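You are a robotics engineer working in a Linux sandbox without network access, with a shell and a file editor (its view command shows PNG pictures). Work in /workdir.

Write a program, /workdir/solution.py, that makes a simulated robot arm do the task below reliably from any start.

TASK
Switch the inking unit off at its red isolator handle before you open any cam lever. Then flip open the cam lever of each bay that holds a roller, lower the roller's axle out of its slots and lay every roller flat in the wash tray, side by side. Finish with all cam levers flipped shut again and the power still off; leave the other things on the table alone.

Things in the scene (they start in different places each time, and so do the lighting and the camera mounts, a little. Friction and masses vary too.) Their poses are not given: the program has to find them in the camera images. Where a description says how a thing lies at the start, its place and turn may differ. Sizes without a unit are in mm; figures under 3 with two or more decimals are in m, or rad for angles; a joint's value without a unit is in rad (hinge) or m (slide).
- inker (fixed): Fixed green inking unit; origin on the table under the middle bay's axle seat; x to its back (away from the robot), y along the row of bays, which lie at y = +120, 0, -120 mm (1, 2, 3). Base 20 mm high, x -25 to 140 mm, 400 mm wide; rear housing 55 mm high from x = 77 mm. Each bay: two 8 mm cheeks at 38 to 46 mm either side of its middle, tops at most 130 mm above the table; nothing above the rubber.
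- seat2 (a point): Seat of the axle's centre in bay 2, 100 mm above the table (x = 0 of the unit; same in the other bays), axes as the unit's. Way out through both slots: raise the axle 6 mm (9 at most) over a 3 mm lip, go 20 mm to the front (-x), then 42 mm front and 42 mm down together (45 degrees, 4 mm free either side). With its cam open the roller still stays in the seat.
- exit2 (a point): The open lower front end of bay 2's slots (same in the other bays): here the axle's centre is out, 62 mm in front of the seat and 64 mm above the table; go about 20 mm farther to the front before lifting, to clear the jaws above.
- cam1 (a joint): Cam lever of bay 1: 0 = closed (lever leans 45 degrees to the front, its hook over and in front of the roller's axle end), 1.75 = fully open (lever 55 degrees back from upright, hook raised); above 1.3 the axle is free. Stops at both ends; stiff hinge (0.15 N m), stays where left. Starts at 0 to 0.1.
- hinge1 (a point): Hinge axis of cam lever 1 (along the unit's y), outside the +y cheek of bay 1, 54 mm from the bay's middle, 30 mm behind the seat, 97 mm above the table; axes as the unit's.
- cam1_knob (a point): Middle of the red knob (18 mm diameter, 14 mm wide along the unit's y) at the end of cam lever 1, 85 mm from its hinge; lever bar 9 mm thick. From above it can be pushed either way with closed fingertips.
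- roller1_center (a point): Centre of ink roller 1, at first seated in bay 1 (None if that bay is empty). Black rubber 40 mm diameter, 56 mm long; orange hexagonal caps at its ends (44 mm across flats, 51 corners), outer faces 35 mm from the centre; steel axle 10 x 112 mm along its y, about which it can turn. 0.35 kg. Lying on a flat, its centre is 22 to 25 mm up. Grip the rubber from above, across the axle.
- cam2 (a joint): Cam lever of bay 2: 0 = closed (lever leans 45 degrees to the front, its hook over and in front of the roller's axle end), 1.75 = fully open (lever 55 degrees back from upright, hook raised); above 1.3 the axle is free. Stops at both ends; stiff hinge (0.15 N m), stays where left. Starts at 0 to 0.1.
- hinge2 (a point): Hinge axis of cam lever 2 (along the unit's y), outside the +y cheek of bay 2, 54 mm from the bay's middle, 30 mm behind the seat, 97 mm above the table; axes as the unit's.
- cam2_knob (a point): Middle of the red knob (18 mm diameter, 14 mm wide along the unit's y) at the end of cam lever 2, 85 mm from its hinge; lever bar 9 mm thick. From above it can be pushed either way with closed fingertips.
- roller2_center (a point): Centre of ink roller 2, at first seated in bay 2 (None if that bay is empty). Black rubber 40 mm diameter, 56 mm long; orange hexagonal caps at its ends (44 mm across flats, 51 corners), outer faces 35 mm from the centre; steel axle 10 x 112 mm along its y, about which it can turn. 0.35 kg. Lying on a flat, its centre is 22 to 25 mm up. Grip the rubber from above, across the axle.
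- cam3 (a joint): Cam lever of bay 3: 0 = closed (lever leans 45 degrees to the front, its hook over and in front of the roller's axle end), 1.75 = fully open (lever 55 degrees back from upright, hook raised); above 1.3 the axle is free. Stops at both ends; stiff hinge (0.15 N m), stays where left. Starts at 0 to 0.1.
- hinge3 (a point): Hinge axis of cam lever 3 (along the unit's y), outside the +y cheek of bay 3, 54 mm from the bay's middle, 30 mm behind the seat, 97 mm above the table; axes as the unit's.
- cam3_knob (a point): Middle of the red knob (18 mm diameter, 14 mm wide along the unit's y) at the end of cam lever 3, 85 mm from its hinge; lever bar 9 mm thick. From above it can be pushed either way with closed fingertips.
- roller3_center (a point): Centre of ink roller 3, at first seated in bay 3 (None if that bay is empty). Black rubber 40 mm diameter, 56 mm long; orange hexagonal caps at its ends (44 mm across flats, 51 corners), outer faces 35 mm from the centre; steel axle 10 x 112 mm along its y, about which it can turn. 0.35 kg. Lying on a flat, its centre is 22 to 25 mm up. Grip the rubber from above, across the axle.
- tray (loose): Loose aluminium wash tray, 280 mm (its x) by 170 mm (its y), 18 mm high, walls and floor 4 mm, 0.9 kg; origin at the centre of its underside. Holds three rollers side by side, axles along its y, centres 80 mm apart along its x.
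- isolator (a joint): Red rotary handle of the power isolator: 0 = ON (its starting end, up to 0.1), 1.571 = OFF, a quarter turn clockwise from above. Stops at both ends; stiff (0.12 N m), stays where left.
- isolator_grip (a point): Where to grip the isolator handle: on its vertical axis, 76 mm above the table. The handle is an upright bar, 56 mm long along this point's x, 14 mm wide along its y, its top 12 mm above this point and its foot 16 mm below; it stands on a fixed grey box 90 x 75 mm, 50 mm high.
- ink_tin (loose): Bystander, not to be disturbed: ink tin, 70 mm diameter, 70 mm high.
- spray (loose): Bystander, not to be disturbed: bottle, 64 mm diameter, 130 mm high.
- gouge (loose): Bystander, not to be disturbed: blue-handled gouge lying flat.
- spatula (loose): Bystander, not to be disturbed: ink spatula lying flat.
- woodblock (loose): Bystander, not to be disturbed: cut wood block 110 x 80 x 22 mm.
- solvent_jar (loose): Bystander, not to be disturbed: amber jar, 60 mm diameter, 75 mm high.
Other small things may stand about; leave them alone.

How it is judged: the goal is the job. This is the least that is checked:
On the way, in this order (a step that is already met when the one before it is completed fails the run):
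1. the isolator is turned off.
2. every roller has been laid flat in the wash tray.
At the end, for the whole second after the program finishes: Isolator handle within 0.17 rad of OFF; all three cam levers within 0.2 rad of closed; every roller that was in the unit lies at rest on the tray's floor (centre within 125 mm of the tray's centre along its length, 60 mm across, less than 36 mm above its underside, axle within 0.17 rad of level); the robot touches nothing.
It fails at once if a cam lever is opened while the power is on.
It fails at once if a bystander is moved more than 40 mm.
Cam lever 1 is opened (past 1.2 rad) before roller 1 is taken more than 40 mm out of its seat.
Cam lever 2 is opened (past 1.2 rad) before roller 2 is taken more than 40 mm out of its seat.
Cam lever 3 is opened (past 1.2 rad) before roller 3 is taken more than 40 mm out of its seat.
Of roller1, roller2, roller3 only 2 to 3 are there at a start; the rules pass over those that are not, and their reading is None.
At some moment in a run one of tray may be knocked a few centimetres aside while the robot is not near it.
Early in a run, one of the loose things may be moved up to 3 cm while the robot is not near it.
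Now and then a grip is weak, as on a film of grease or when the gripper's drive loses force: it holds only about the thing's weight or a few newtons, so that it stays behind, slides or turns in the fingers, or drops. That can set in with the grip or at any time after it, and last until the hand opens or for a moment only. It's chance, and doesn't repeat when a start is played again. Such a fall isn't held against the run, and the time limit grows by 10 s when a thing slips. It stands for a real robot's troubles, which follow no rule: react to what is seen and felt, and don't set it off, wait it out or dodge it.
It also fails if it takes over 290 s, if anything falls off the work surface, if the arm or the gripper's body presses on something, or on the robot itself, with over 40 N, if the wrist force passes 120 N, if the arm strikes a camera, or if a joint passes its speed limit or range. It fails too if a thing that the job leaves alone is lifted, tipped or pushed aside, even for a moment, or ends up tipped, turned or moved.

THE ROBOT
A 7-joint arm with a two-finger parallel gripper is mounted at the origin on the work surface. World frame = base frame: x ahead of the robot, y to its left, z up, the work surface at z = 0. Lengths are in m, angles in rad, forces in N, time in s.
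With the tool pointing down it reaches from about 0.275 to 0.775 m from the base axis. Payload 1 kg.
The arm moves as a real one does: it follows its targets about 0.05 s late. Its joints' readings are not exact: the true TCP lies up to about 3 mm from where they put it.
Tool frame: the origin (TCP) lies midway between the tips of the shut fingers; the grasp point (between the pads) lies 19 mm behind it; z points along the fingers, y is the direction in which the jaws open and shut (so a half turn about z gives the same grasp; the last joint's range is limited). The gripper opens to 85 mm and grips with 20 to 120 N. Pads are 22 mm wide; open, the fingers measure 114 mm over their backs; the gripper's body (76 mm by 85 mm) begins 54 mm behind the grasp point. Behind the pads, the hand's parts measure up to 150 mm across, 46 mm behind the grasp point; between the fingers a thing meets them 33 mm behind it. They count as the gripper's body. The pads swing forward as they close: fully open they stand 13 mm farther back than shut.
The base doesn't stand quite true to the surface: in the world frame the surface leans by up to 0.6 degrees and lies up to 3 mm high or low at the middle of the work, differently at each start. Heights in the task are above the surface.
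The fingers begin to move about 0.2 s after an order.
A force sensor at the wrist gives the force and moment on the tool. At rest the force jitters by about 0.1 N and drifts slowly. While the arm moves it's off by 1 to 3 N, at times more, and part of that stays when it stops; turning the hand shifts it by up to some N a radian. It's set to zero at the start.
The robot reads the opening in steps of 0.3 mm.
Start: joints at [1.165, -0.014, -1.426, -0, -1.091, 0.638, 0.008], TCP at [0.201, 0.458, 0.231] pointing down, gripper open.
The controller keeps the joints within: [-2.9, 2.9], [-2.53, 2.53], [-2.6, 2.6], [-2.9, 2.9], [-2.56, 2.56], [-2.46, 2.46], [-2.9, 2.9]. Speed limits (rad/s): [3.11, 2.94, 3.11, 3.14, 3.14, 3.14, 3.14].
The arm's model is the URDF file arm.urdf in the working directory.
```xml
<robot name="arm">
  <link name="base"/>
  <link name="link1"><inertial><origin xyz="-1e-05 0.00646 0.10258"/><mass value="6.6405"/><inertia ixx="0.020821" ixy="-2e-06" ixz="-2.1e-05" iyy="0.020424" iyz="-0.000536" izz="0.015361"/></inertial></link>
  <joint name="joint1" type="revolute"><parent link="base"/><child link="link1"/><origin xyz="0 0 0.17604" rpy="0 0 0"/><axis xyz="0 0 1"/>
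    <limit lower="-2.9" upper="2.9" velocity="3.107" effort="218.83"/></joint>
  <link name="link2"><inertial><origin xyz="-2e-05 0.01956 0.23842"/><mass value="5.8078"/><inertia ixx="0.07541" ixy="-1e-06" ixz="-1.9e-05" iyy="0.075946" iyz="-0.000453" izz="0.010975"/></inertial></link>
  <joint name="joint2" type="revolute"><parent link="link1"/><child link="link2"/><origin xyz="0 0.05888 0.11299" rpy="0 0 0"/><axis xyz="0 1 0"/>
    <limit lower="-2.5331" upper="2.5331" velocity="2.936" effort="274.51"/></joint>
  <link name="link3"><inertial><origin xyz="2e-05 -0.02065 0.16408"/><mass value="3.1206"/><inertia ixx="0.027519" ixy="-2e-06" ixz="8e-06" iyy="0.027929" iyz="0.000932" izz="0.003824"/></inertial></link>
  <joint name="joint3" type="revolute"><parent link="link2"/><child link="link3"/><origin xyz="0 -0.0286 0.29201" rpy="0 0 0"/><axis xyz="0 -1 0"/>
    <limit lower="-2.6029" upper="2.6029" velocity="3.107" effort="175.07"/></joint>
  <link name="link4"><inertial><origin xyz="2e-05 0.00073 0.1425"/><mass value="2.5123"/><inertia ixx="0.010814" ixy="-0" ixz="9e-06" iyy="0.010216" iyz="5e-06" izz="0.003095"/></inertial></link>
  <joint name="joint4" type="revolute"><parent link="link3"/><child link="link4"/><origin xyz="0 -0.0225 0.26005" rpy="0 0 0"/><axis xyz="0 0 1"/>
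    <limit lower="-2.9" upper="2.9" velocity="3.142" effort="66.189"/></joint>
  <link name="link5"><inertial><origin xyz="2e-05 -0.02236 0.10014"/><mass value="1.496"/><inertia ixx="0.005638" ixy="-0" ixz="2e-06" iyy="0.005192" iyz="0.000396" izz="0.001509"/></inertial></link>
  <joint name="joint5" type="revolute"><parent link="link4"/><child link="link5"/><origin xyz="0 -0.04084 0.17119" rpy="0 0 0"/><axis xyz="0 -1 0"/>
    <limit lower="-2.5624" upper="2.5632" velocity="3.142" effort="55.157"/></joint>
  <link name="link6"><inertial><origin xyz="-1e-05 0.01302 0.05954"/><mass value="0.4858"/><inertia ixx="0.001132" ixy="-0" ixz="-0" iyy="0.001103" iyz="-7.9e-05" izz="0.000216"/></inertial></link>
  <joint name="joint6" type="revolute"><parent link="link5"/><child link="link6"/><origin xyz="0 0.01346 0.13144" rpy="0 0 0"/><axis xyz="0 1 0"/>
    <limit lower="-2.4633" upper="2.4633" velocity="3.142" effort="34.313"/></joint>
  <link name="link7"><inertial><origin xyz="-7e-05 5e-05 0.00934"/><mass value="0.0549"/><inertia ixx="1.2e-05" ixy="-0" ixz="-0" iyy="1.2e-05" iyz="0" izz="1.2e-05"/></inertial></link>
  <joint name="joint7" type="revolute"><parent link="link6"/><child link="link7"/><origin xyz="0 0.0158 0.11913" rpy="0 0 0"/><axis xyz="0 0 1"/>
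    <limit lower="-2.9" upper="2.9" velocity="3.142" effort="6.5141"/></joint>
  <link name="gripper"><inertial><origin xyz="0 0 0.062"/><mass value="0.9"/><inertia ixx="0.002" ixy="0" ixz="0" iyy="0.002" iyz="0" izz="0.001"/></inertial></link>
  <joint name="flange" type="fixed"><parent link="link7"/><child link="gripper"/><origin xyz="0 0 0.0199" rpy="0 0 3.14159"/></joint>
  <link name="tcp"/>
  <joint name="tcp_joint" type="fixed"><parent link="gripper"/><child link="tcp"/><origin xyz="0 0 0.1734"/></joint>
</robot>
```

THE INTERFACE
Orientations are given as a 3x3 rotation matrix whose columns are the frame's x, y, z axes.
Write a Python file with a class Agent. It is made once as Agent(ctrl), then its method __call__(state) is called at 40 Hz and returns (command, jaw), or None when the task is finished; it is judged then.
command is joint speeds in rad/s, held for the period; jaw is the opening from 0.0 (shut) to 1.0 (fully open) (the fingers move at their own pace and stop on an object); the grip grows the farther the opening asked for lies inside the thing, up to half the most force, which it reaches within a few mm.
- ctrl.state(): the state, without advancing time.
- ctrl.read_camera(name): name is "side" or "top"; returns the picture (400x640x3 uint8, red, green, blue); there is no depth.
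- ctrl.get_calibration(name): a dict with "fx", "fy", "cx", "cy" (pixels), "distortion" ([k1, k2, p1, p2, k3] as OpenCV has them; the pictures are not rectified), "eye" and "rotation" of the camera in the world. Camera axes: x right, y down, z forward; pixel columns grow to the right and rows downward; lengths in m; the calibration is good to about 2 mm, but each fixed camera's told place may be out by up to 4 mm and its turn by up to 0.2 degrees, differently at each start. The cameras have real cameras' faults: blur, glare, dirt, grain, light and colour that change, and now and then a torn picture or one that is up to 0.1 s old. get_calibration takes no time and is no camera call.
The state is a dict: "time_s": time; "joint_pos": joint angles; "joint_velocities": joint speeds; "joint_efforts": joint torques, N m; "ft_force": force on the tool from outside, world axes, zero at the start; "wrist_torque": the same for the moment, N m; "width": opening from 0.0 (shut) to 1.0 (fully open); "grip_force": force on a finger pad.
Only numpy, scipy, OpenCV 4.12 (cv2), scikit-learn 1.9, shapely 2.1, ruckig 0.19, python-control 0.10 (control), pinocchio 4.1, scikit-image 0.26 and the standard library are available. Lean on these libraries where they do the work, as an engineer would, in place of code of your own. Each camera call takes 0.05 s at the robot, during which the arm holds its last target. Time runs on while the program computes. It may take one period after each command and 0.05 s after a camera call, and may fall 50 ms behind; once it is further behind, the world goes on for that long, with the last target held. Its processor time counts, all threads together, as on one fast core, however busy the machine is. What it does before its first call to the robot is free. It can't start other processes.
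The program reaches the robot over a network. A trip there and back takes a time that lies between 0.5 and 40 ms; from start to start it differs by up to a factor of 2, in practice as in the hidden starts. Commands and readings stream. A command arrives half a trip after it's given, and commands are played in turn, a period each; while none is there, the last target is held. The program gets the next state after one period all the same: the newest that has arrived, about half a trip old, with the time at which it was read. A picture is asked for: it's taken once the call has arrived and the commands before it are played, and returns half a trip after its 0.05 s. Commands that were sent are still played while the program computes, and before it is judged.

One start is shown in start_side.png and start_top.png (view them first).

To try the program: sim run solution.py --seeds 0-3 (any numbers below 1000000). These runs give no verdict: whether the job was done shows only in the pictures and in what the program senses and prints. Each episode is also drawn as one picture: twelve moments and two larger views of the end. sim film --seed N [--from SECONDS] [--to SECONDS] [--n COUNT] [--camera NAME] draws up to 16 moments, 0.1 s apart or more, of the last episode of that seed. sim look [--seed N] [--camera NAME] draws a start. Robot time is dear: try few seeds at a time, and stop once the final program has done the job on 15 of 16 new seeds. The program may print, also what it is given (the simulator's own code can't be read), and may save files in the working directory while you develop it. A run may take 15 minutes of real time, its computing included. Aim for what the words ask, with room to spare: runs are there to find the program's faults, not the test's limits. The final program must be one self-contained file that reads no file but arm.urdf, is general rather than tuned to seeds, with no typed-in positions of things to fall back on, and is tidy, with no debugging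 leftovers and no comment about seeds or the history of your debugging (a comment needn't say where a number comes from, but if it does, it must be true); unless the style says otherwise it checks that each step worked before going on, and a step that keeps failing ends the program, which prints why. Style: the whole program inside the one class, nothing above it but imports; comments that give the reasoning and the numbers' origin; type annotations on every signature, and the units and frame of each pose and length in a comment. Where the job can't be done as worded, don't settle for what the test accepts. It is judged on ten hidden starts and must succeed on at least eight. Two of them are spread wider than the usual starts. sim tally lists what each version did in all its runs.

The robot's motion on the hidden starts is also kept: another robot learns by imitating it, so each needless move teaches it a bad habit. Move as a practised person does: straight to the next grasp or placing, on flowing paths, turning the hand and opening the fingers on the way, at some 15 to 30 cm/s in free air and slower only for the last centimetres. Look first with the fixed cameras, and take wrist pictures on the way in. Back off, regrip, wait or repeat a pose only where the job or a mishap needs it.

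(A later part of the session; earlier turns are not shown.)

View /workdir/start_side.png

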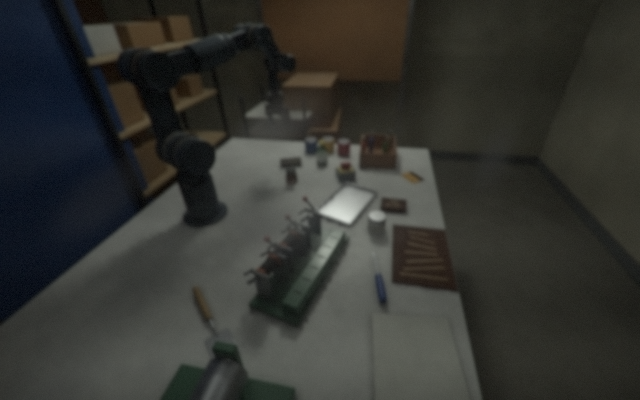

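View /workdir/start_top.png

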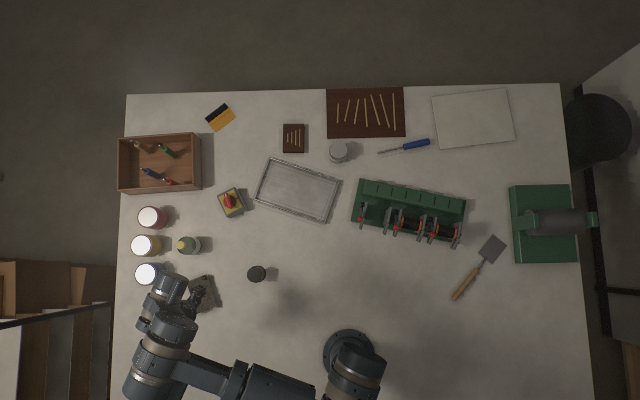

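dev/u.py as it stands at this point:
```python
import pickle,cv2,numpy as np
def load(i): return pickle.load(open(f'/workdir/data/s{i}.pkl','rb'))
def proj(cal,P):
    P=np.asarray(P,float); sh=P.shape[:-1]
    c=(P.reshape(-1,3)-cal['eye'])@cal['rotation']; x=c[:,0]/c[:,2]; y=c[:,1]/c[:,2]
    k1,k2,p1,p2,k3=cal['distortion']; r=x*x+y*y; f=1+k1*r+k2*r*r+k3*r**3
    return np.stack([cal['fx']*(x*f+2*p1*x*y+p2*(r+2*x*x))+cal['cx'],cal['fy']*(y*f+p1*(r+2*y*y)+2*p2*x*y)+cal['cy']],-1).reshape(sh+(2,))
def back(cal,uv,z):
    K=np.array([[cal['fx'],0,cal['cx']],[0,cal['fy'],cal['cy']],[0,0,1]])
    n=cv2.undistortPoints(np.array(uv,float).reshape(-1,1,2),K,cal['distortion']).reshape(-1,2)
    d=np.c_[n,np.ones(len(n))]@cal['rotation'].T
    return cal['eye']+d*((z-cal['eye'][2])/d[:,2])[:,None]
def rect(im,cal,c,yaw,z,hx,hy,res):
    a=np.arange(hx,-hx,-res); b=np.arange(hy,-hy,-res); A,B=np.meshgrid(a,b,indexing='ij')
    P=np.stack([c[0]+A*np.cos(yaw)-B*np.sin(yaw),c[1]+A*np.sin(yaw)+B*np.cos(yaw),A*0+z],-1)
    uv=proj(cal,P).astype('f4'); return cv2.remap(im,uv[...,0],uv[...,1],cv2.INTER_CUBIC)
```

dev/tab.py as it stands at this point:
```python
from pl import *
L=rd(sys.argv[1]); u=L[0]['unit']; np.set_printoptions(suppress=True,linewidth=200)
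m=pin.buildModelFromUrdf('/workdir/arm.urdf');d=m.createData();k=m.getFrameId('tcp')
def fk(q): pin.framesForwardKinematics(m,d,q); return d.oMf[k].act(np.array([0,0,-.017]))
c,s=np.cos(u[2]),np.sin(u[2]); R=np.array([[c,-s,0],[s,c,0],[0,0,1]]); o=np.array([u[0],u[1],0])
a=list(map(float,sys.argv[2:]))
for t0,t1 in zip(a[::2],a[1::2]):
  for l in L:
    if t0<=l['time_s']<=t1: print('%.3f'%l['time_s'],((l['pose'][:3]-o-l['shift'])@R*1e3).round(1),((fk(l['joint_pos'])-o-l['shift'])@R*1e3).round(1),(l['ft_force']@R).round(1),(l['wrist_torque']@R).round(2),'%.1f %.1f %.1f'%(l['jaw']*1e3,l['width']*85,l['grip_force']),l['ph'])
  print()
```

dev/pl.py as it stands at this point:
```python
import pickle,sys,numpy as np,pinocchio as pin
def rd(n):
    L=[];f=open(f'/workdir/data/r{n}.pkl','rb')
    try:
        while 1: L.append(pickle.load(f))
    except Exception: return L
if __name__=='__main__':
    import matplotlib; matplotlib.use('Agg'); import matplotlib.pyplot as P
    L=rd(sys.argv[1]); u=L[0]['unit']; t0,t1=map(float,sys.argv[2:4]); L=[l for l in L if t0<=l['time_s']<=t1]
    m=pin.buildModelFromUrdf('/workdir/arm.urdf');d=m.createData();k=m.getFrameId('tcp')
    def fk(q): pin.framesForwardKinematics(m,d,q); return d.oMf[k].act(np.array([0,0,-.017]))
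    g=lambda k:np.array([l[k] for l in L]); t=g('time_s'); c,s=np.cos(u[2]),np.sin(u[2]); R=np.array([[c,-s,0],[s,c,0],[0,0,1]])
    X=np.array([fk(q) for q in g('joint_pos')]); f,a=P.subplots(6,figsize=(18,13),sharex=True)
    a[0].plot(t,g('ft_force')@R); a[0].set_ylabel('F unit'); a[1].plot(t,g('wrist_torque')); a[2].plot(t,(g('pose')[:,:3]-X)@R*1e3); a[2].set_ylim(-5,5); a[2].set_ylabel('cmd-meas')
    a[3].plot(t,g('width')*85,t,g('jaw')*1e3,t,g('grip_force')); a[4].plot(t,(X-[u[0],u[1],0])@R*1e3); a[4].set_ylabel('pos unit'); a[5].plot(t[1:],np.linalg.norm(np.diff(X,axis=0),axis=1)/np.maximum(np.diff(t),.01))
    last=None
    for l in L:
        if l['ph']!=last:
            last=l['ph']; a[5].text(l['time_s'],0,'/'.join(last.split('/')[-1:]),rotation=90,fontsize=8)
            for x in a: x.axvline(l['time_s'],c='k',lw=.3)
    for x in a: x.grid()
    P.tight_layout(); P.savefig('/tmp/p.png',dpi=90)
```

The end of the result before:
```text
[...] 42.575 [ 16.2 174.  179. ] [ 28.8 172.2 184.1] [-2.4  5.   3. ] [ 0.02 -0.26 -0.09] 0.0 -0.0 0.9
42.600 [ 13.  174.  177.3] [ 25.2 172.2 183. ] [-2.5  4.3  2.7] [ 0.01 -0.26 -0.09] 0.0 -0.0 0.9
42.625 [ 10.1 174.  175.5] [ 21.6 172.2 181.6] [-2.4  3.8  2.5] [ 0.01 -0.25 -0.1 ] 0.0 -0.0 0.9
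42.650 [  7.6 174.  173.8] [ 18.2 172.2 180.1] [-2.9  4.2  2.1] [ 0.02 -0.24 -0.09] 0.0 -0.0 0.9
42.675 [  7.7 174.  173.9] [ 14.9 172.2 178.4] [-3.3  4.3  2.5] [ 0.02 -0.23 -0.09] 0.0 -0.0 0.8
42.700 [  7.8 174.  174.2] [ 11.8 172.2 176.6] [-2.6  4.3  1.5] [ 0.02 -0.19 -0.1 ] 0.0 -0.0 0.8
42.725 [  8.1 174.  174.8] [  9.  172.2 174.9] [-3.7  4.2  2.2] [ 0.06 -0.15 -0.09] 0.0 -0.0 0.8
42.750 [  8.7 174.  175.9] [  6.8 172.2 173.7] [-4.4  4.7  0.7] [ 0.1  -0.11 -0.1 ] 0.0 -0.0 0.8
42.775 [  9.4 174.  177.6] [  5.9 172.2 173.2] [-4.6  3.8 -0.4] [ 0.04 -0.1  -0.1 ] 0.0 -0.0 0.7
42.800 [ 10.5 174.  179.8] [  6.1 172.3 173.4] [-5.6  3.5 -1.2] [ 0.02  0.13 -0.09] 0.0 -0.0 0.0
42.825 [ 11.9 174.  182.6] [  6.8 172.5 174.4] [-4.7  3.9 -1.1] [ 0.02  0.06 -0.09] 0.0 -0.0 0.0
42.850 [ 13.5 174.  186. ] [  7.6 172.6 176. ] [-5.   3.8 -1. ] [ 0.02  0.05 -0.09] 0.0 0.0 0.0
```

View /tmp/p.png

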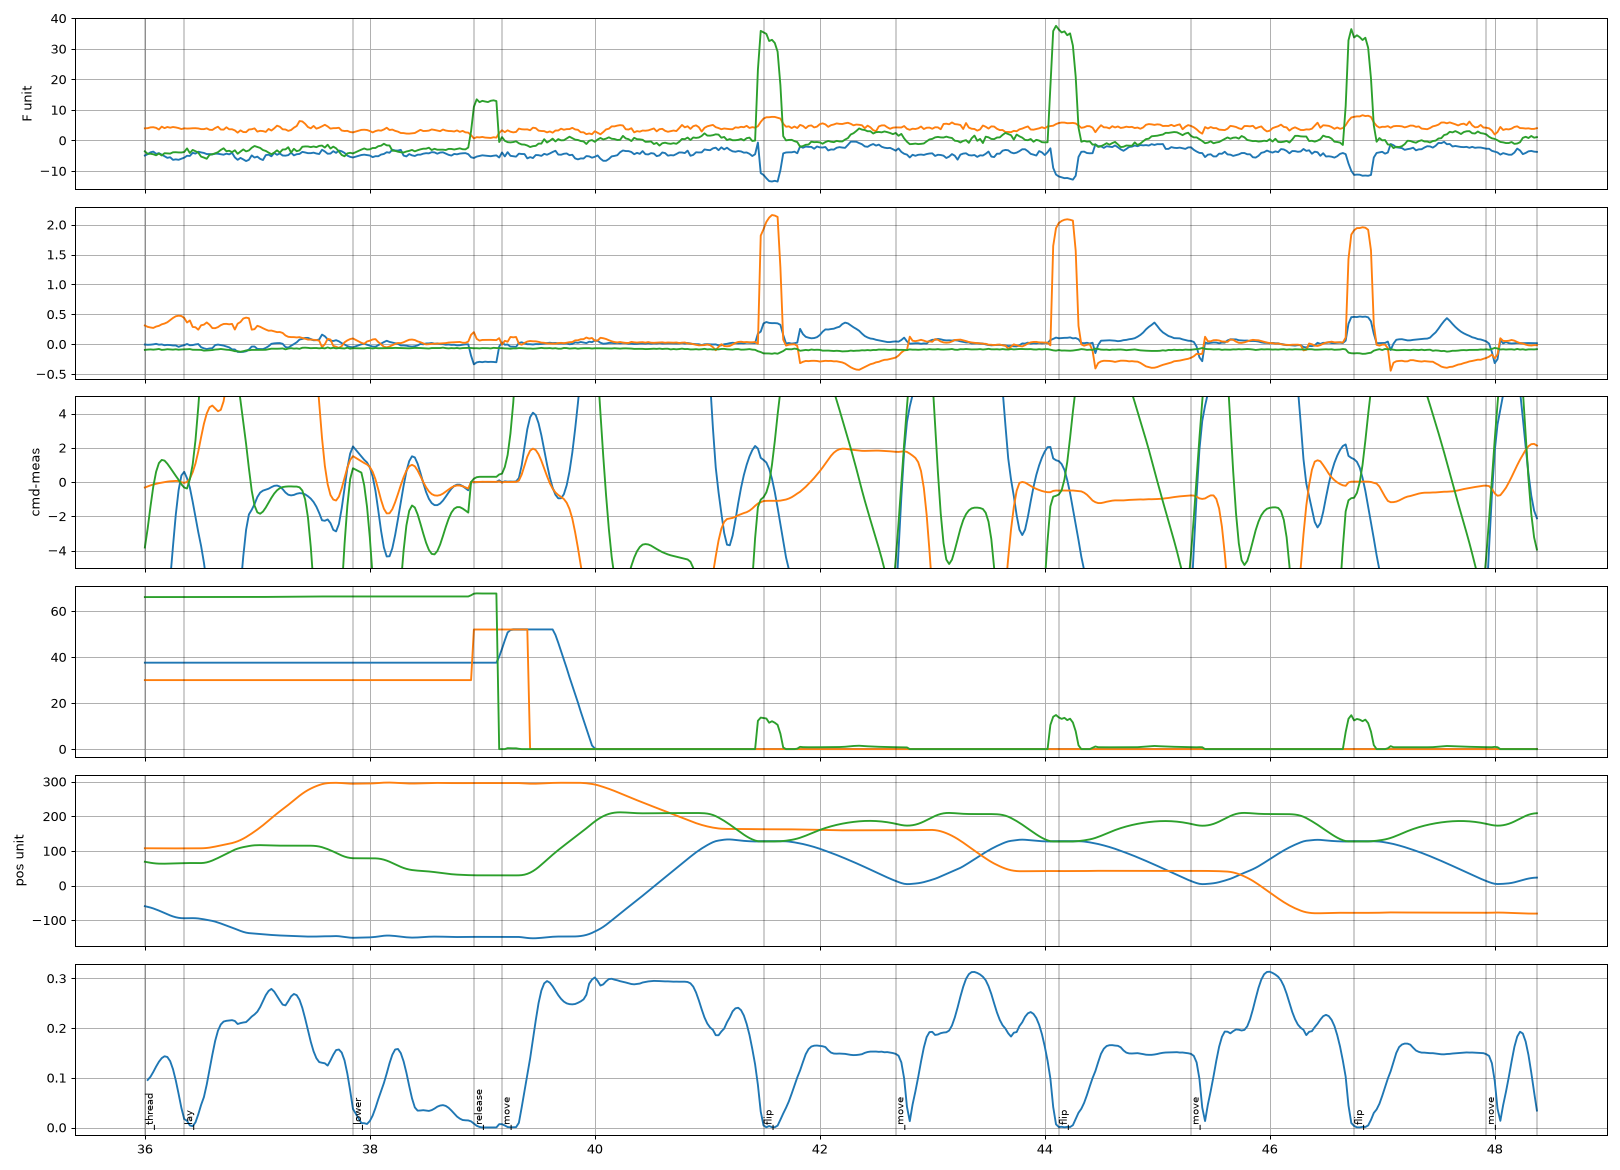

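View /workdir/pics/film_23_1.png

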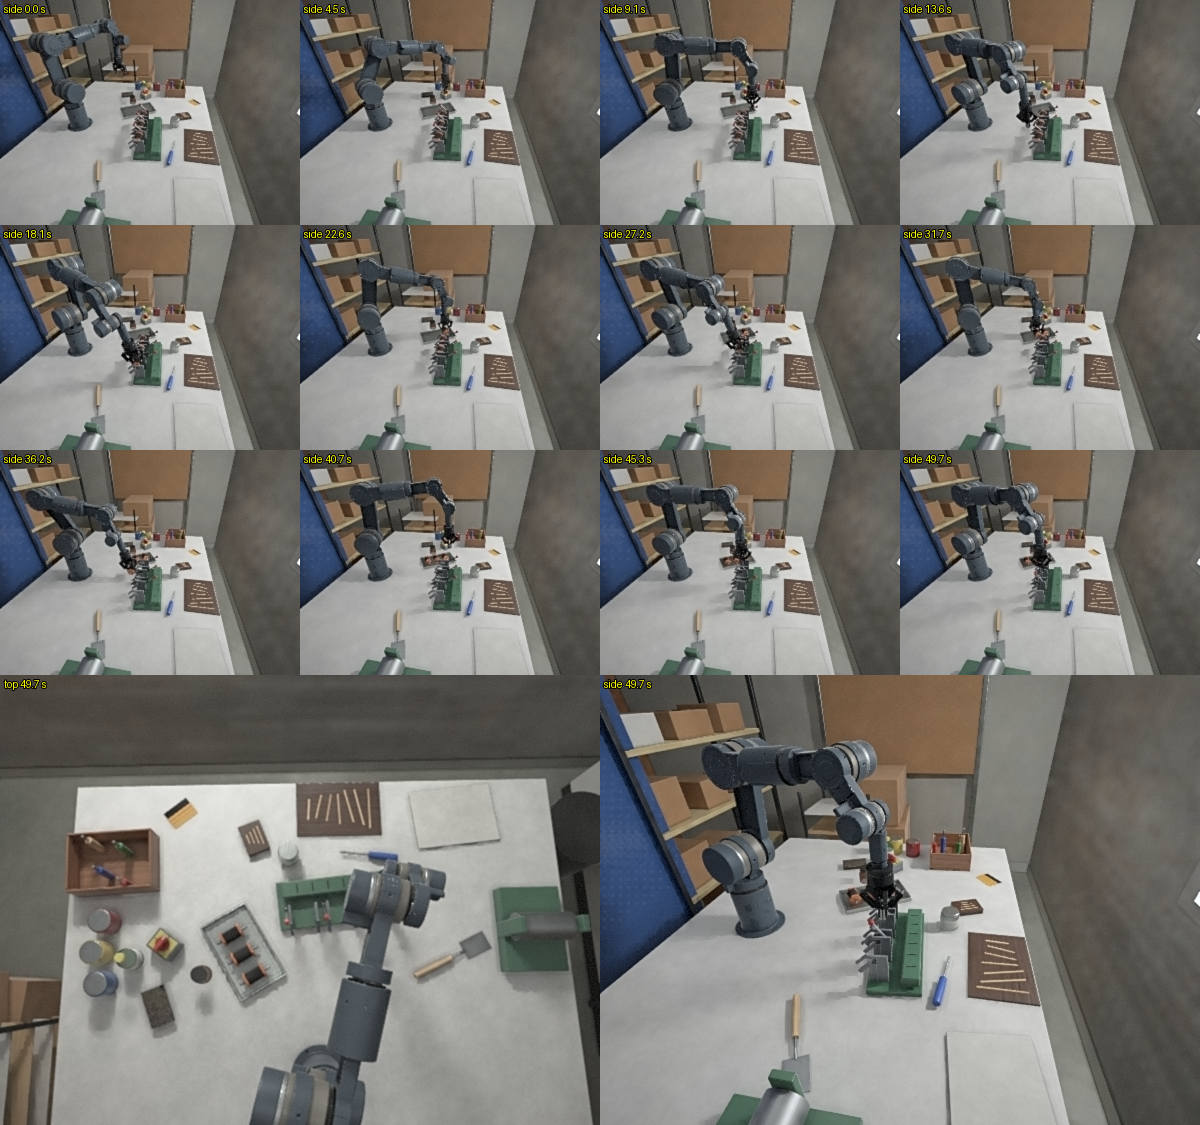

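```bash
cd /workdir/dev; cat > jt.py <<'E'
from pl import *
import matplotlib; matplotlib.use('Agg'); import matplotlib.pyplot as P
L=rd(sys.argv[1]); g=lambda k:np.array([l[k] for l in L]); t=g('time_s'); Q=g('q'); M=g('joint_pos'); V=np.gradient(Q,axis=0)*40
f,a=P.subplots(7,2,figsize=(18,14),width_ratios=[3,1]); k=np.arange(len(t)); s=(t>float(sys.argv[2]))&(t<float(sys.argv[3]))
for j in range(7):
    A=np.c_[V[:,j],np.gradient(V[:,j])*40]; lags=np.arange(1,7,.1)
    e=[np.abs(np.interp(k-l,k,Q[:,j])-M[:,j]).mean() for l in lags]; l=lags[np.argmin(e)]; print(j,l*25,min(e))
    E=np.interp(k-3.6,k,Q[:,j])-M[:,j]; v=np.interp(k-3.6,k,V[:,j])
    a[j,0].plot(t[s],E[s]*1e3,t[s],v[s]*10); a[j,0].grid(); a[j,1].plot(v,E*1e3,'.',ms=2); a[j,1].grid()
P.tight_layout();P.savefig('/tmp/p.png',dpi=90)
E
python jt.py 1 23 32
```

View /tmp/p.png

```text
0 77.50000000000004 0.0015203810463753395
1 80.00000000000004 0.0030619412565072125
2 80.00000000000004 0.0033768878767348417
3 100.00000000000007 0.0009753520367274156
4 82.50000000000006 0.0012708583703154848
5 80.00000000000004 0.001594352271294421
6 75.00000000000004 0.0007051010794789287
```

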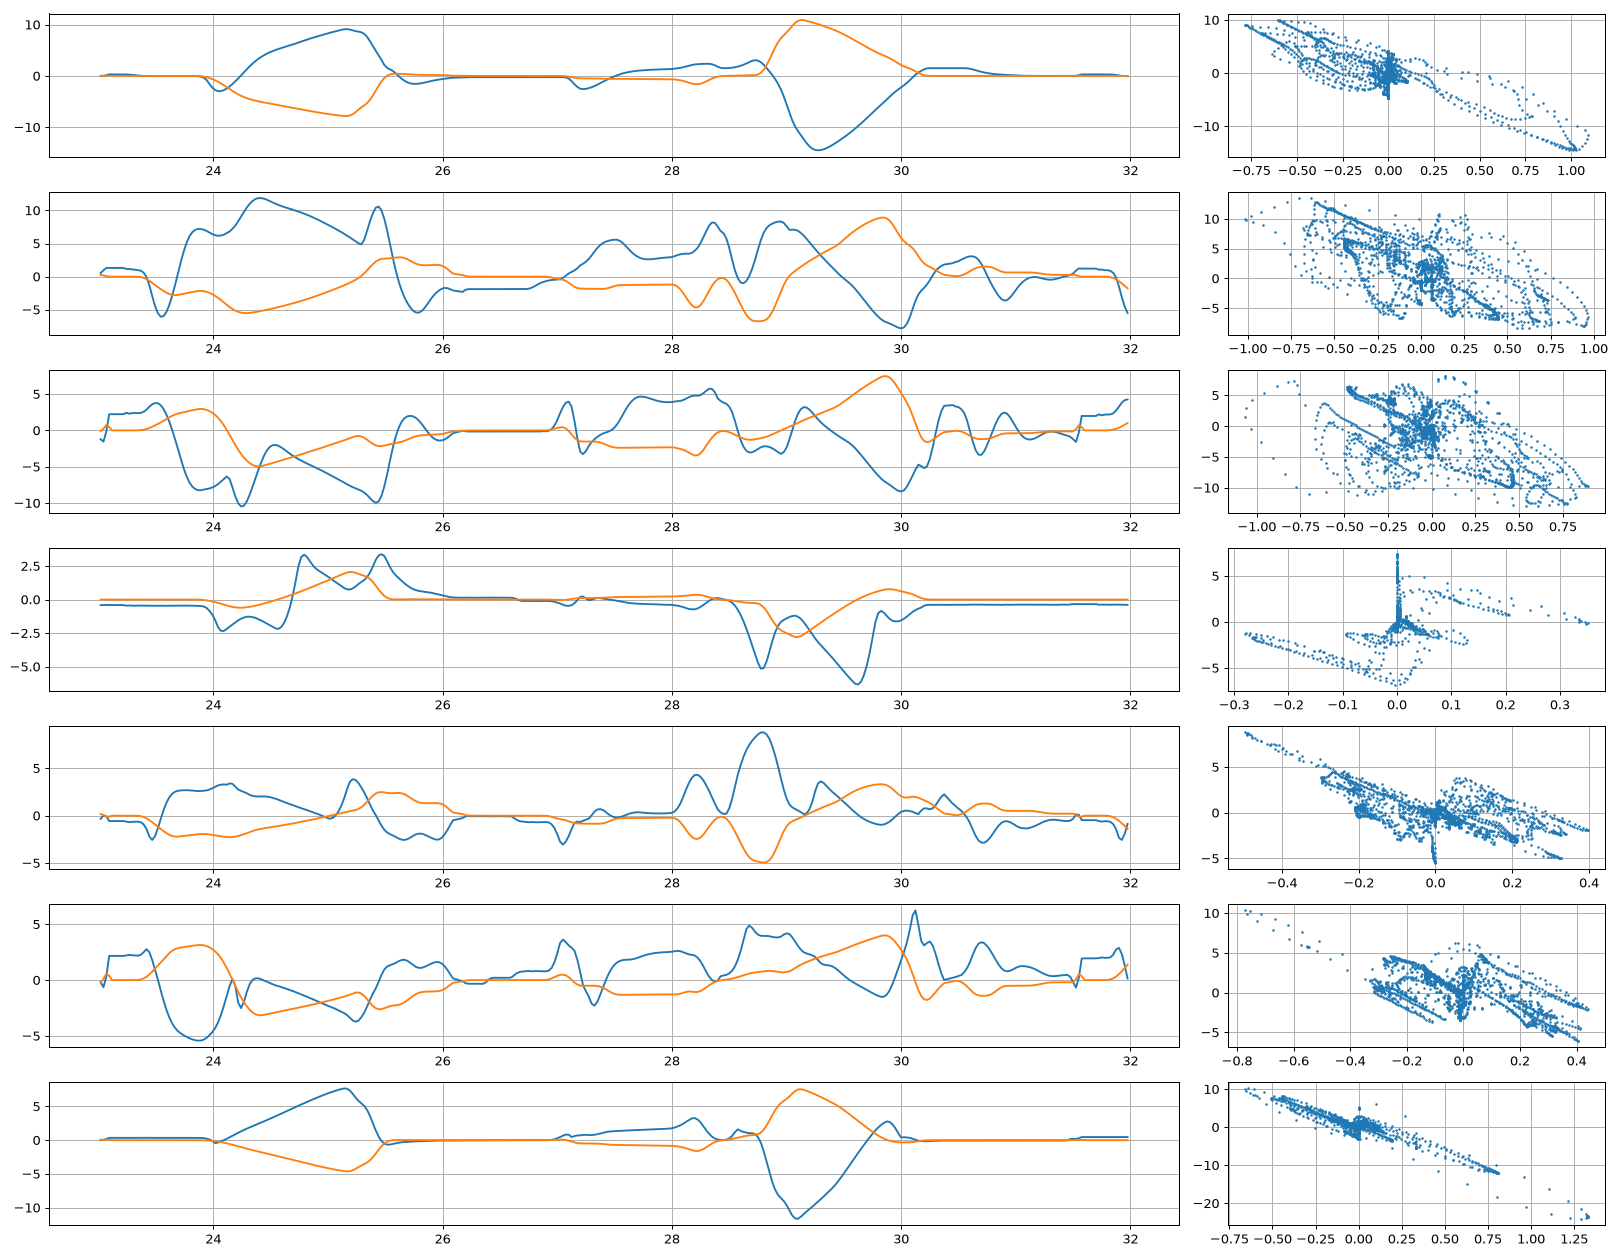

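```bash
cd /workdir/dev; cat > vp.py <<'E'
from pl import *
from u import *
exec(open('core.py').read())
import os; os.chdir('/workdir')
def agent(L):
    class C:
        def state(s): return L[0]
        def get_calibration(s,n): return L[0]['cal']
        def read_camera(s,n): return s.im
    a=Agent(C()); a.unit=L[0]['unit']; a.tray=L[0]['tray']; a.isolator=L[0]['isolator']; return a
def pics(L,a):
    for l in L:
        if l.get('pics'):
            t,q,im=l['pics'][-1]; a.q=q; a.ctrl.im=im; a._look(); yield t,im,l
if __name__=='__main__':
    L=rd(sys.argv[1]); a=agent(L); out=[]
    for t,im,l in pics(L,a):
        tr=l['tray']; o=rect((im*(0.6+.4*a.clear[...,None])).astype('u1'),a.cal,tr,tr[2],.018,.2,.15,.001)[...,::-1].copy()
        cv2.rectangle(o,(65,60),(235,340),(0,255,255),1); cv2.putText(o,'%.1f'%t,(5,15),0,.5,(0,255,0)); out.append(o)
        print(round(t,1),[a._local(tr,r).round(3) for r in a._find_rollers(tr,.14,tr[2]+np.radians([-10,0,10]))],np.round(a.dbg2,3))
    out+=[out[0]*0]*(-len(out)%6); cv2.imwrite('/tmp/p.png',np.vstack([np.hstack(out[j:j+6]) for j in range(0,len(out),6)]))
E
python vp.py 1; python tab.py 1 3.1 3.25 4.7 4.85 | sed 's/ _.*//'
```

View /tmp/p.png

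```text
0.0 [array([-0.006,  0.15 ])] [0.031]
7.5 [] []
17.0 [] []
21.9 [] []
26.1 [array([0.069, 0.006])] [0.092]
30.4 [] []
34.1 [array([-0.009,  0.003]), array([0.066, 0.006])] [0.108 0.093]
37.9 [array([0.066, 0.006])] [0.095]
48.4 [array([-0.093, -0.   ]), array([-0.015, -0.   ]), array([0.06 , 0.003])] [0.113 0.104 0.092]
3.117 [-23.3 579.4  90. ] [-23.3 579.9  90.1] [ -5.3 -10.   27.6] [-1.77  0.92 -0.1 ] 4.0 12.6 59.5
3.142 [-23.3 579.3  90. ] [-23.3 579.9  90.1] [-5.6 -9.8 27.5] [-1.73  0.95 -0.11] 4.0 12.6 59.6
3.167 [-23.2 579.3  90. ] [-23.3 579.9  90.1] [-5.9 -9.7 27.7] [-1.71  0.98 -0.11] 4.0 12.6 59.6
3.192 [-23.4 579.   90. ] [-23.3 579.9  90.1] [-5.8 -9.6 27.6] [-1.68  1.   -0.12] 4.0 12.6 59.6
3.217 [-23.5 578.8  90. ] [-23.3 579.9  90.1] [-5.9 -9.3 27.9] [-1.65  1.03 -0.1 ] 4.0 12.6 59.6
3.242 [-23.7 578.6  90. ] [-23.3 579.9  90.2] [-6.  -9.  25.7] [-1.61  1.03 -0.08] 4.0 12.6 59.4

4.717 [-25.  569.2  90. ] [-23.7 572.4  90.3] [-4.4  0.3 10.5] [-0.66  0.45  0.09] 4.0 12.6 58.5
4.742 [-25.1 569.2  90. ] [-23.8 572.3  90.3] [-4.   0.4 10.5] [-0.63  0.44  0.11] 4.0 12.6 58.5
4.767 [-25.1 569.1  90. ] [-23.8 572.3  90.3] [-4.2  0.9 10.4] [-0.6   0.41  0.33] 4.0 12.6 58.6
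4.792 [-25.2 569.   90. ] [-23.8 572.3  90.3] [-4.4  0.9 10.4] [-0.53  0.4   0.54] 4.0 12.6 58.9
4.817 [-23.8 581.5  90. ] [-22.5 584.8  90.3] [-4.   1.3 10. ] [-0.47  0.39  0.72] 40.0 12.6 59.5
4.842 [-23.8 581.5  90. ] [-22.5 584.8  90.3] [-3.8  1.1 10.2] [-0.43  0.38  0.87] 40.0 12.6 60.6
```

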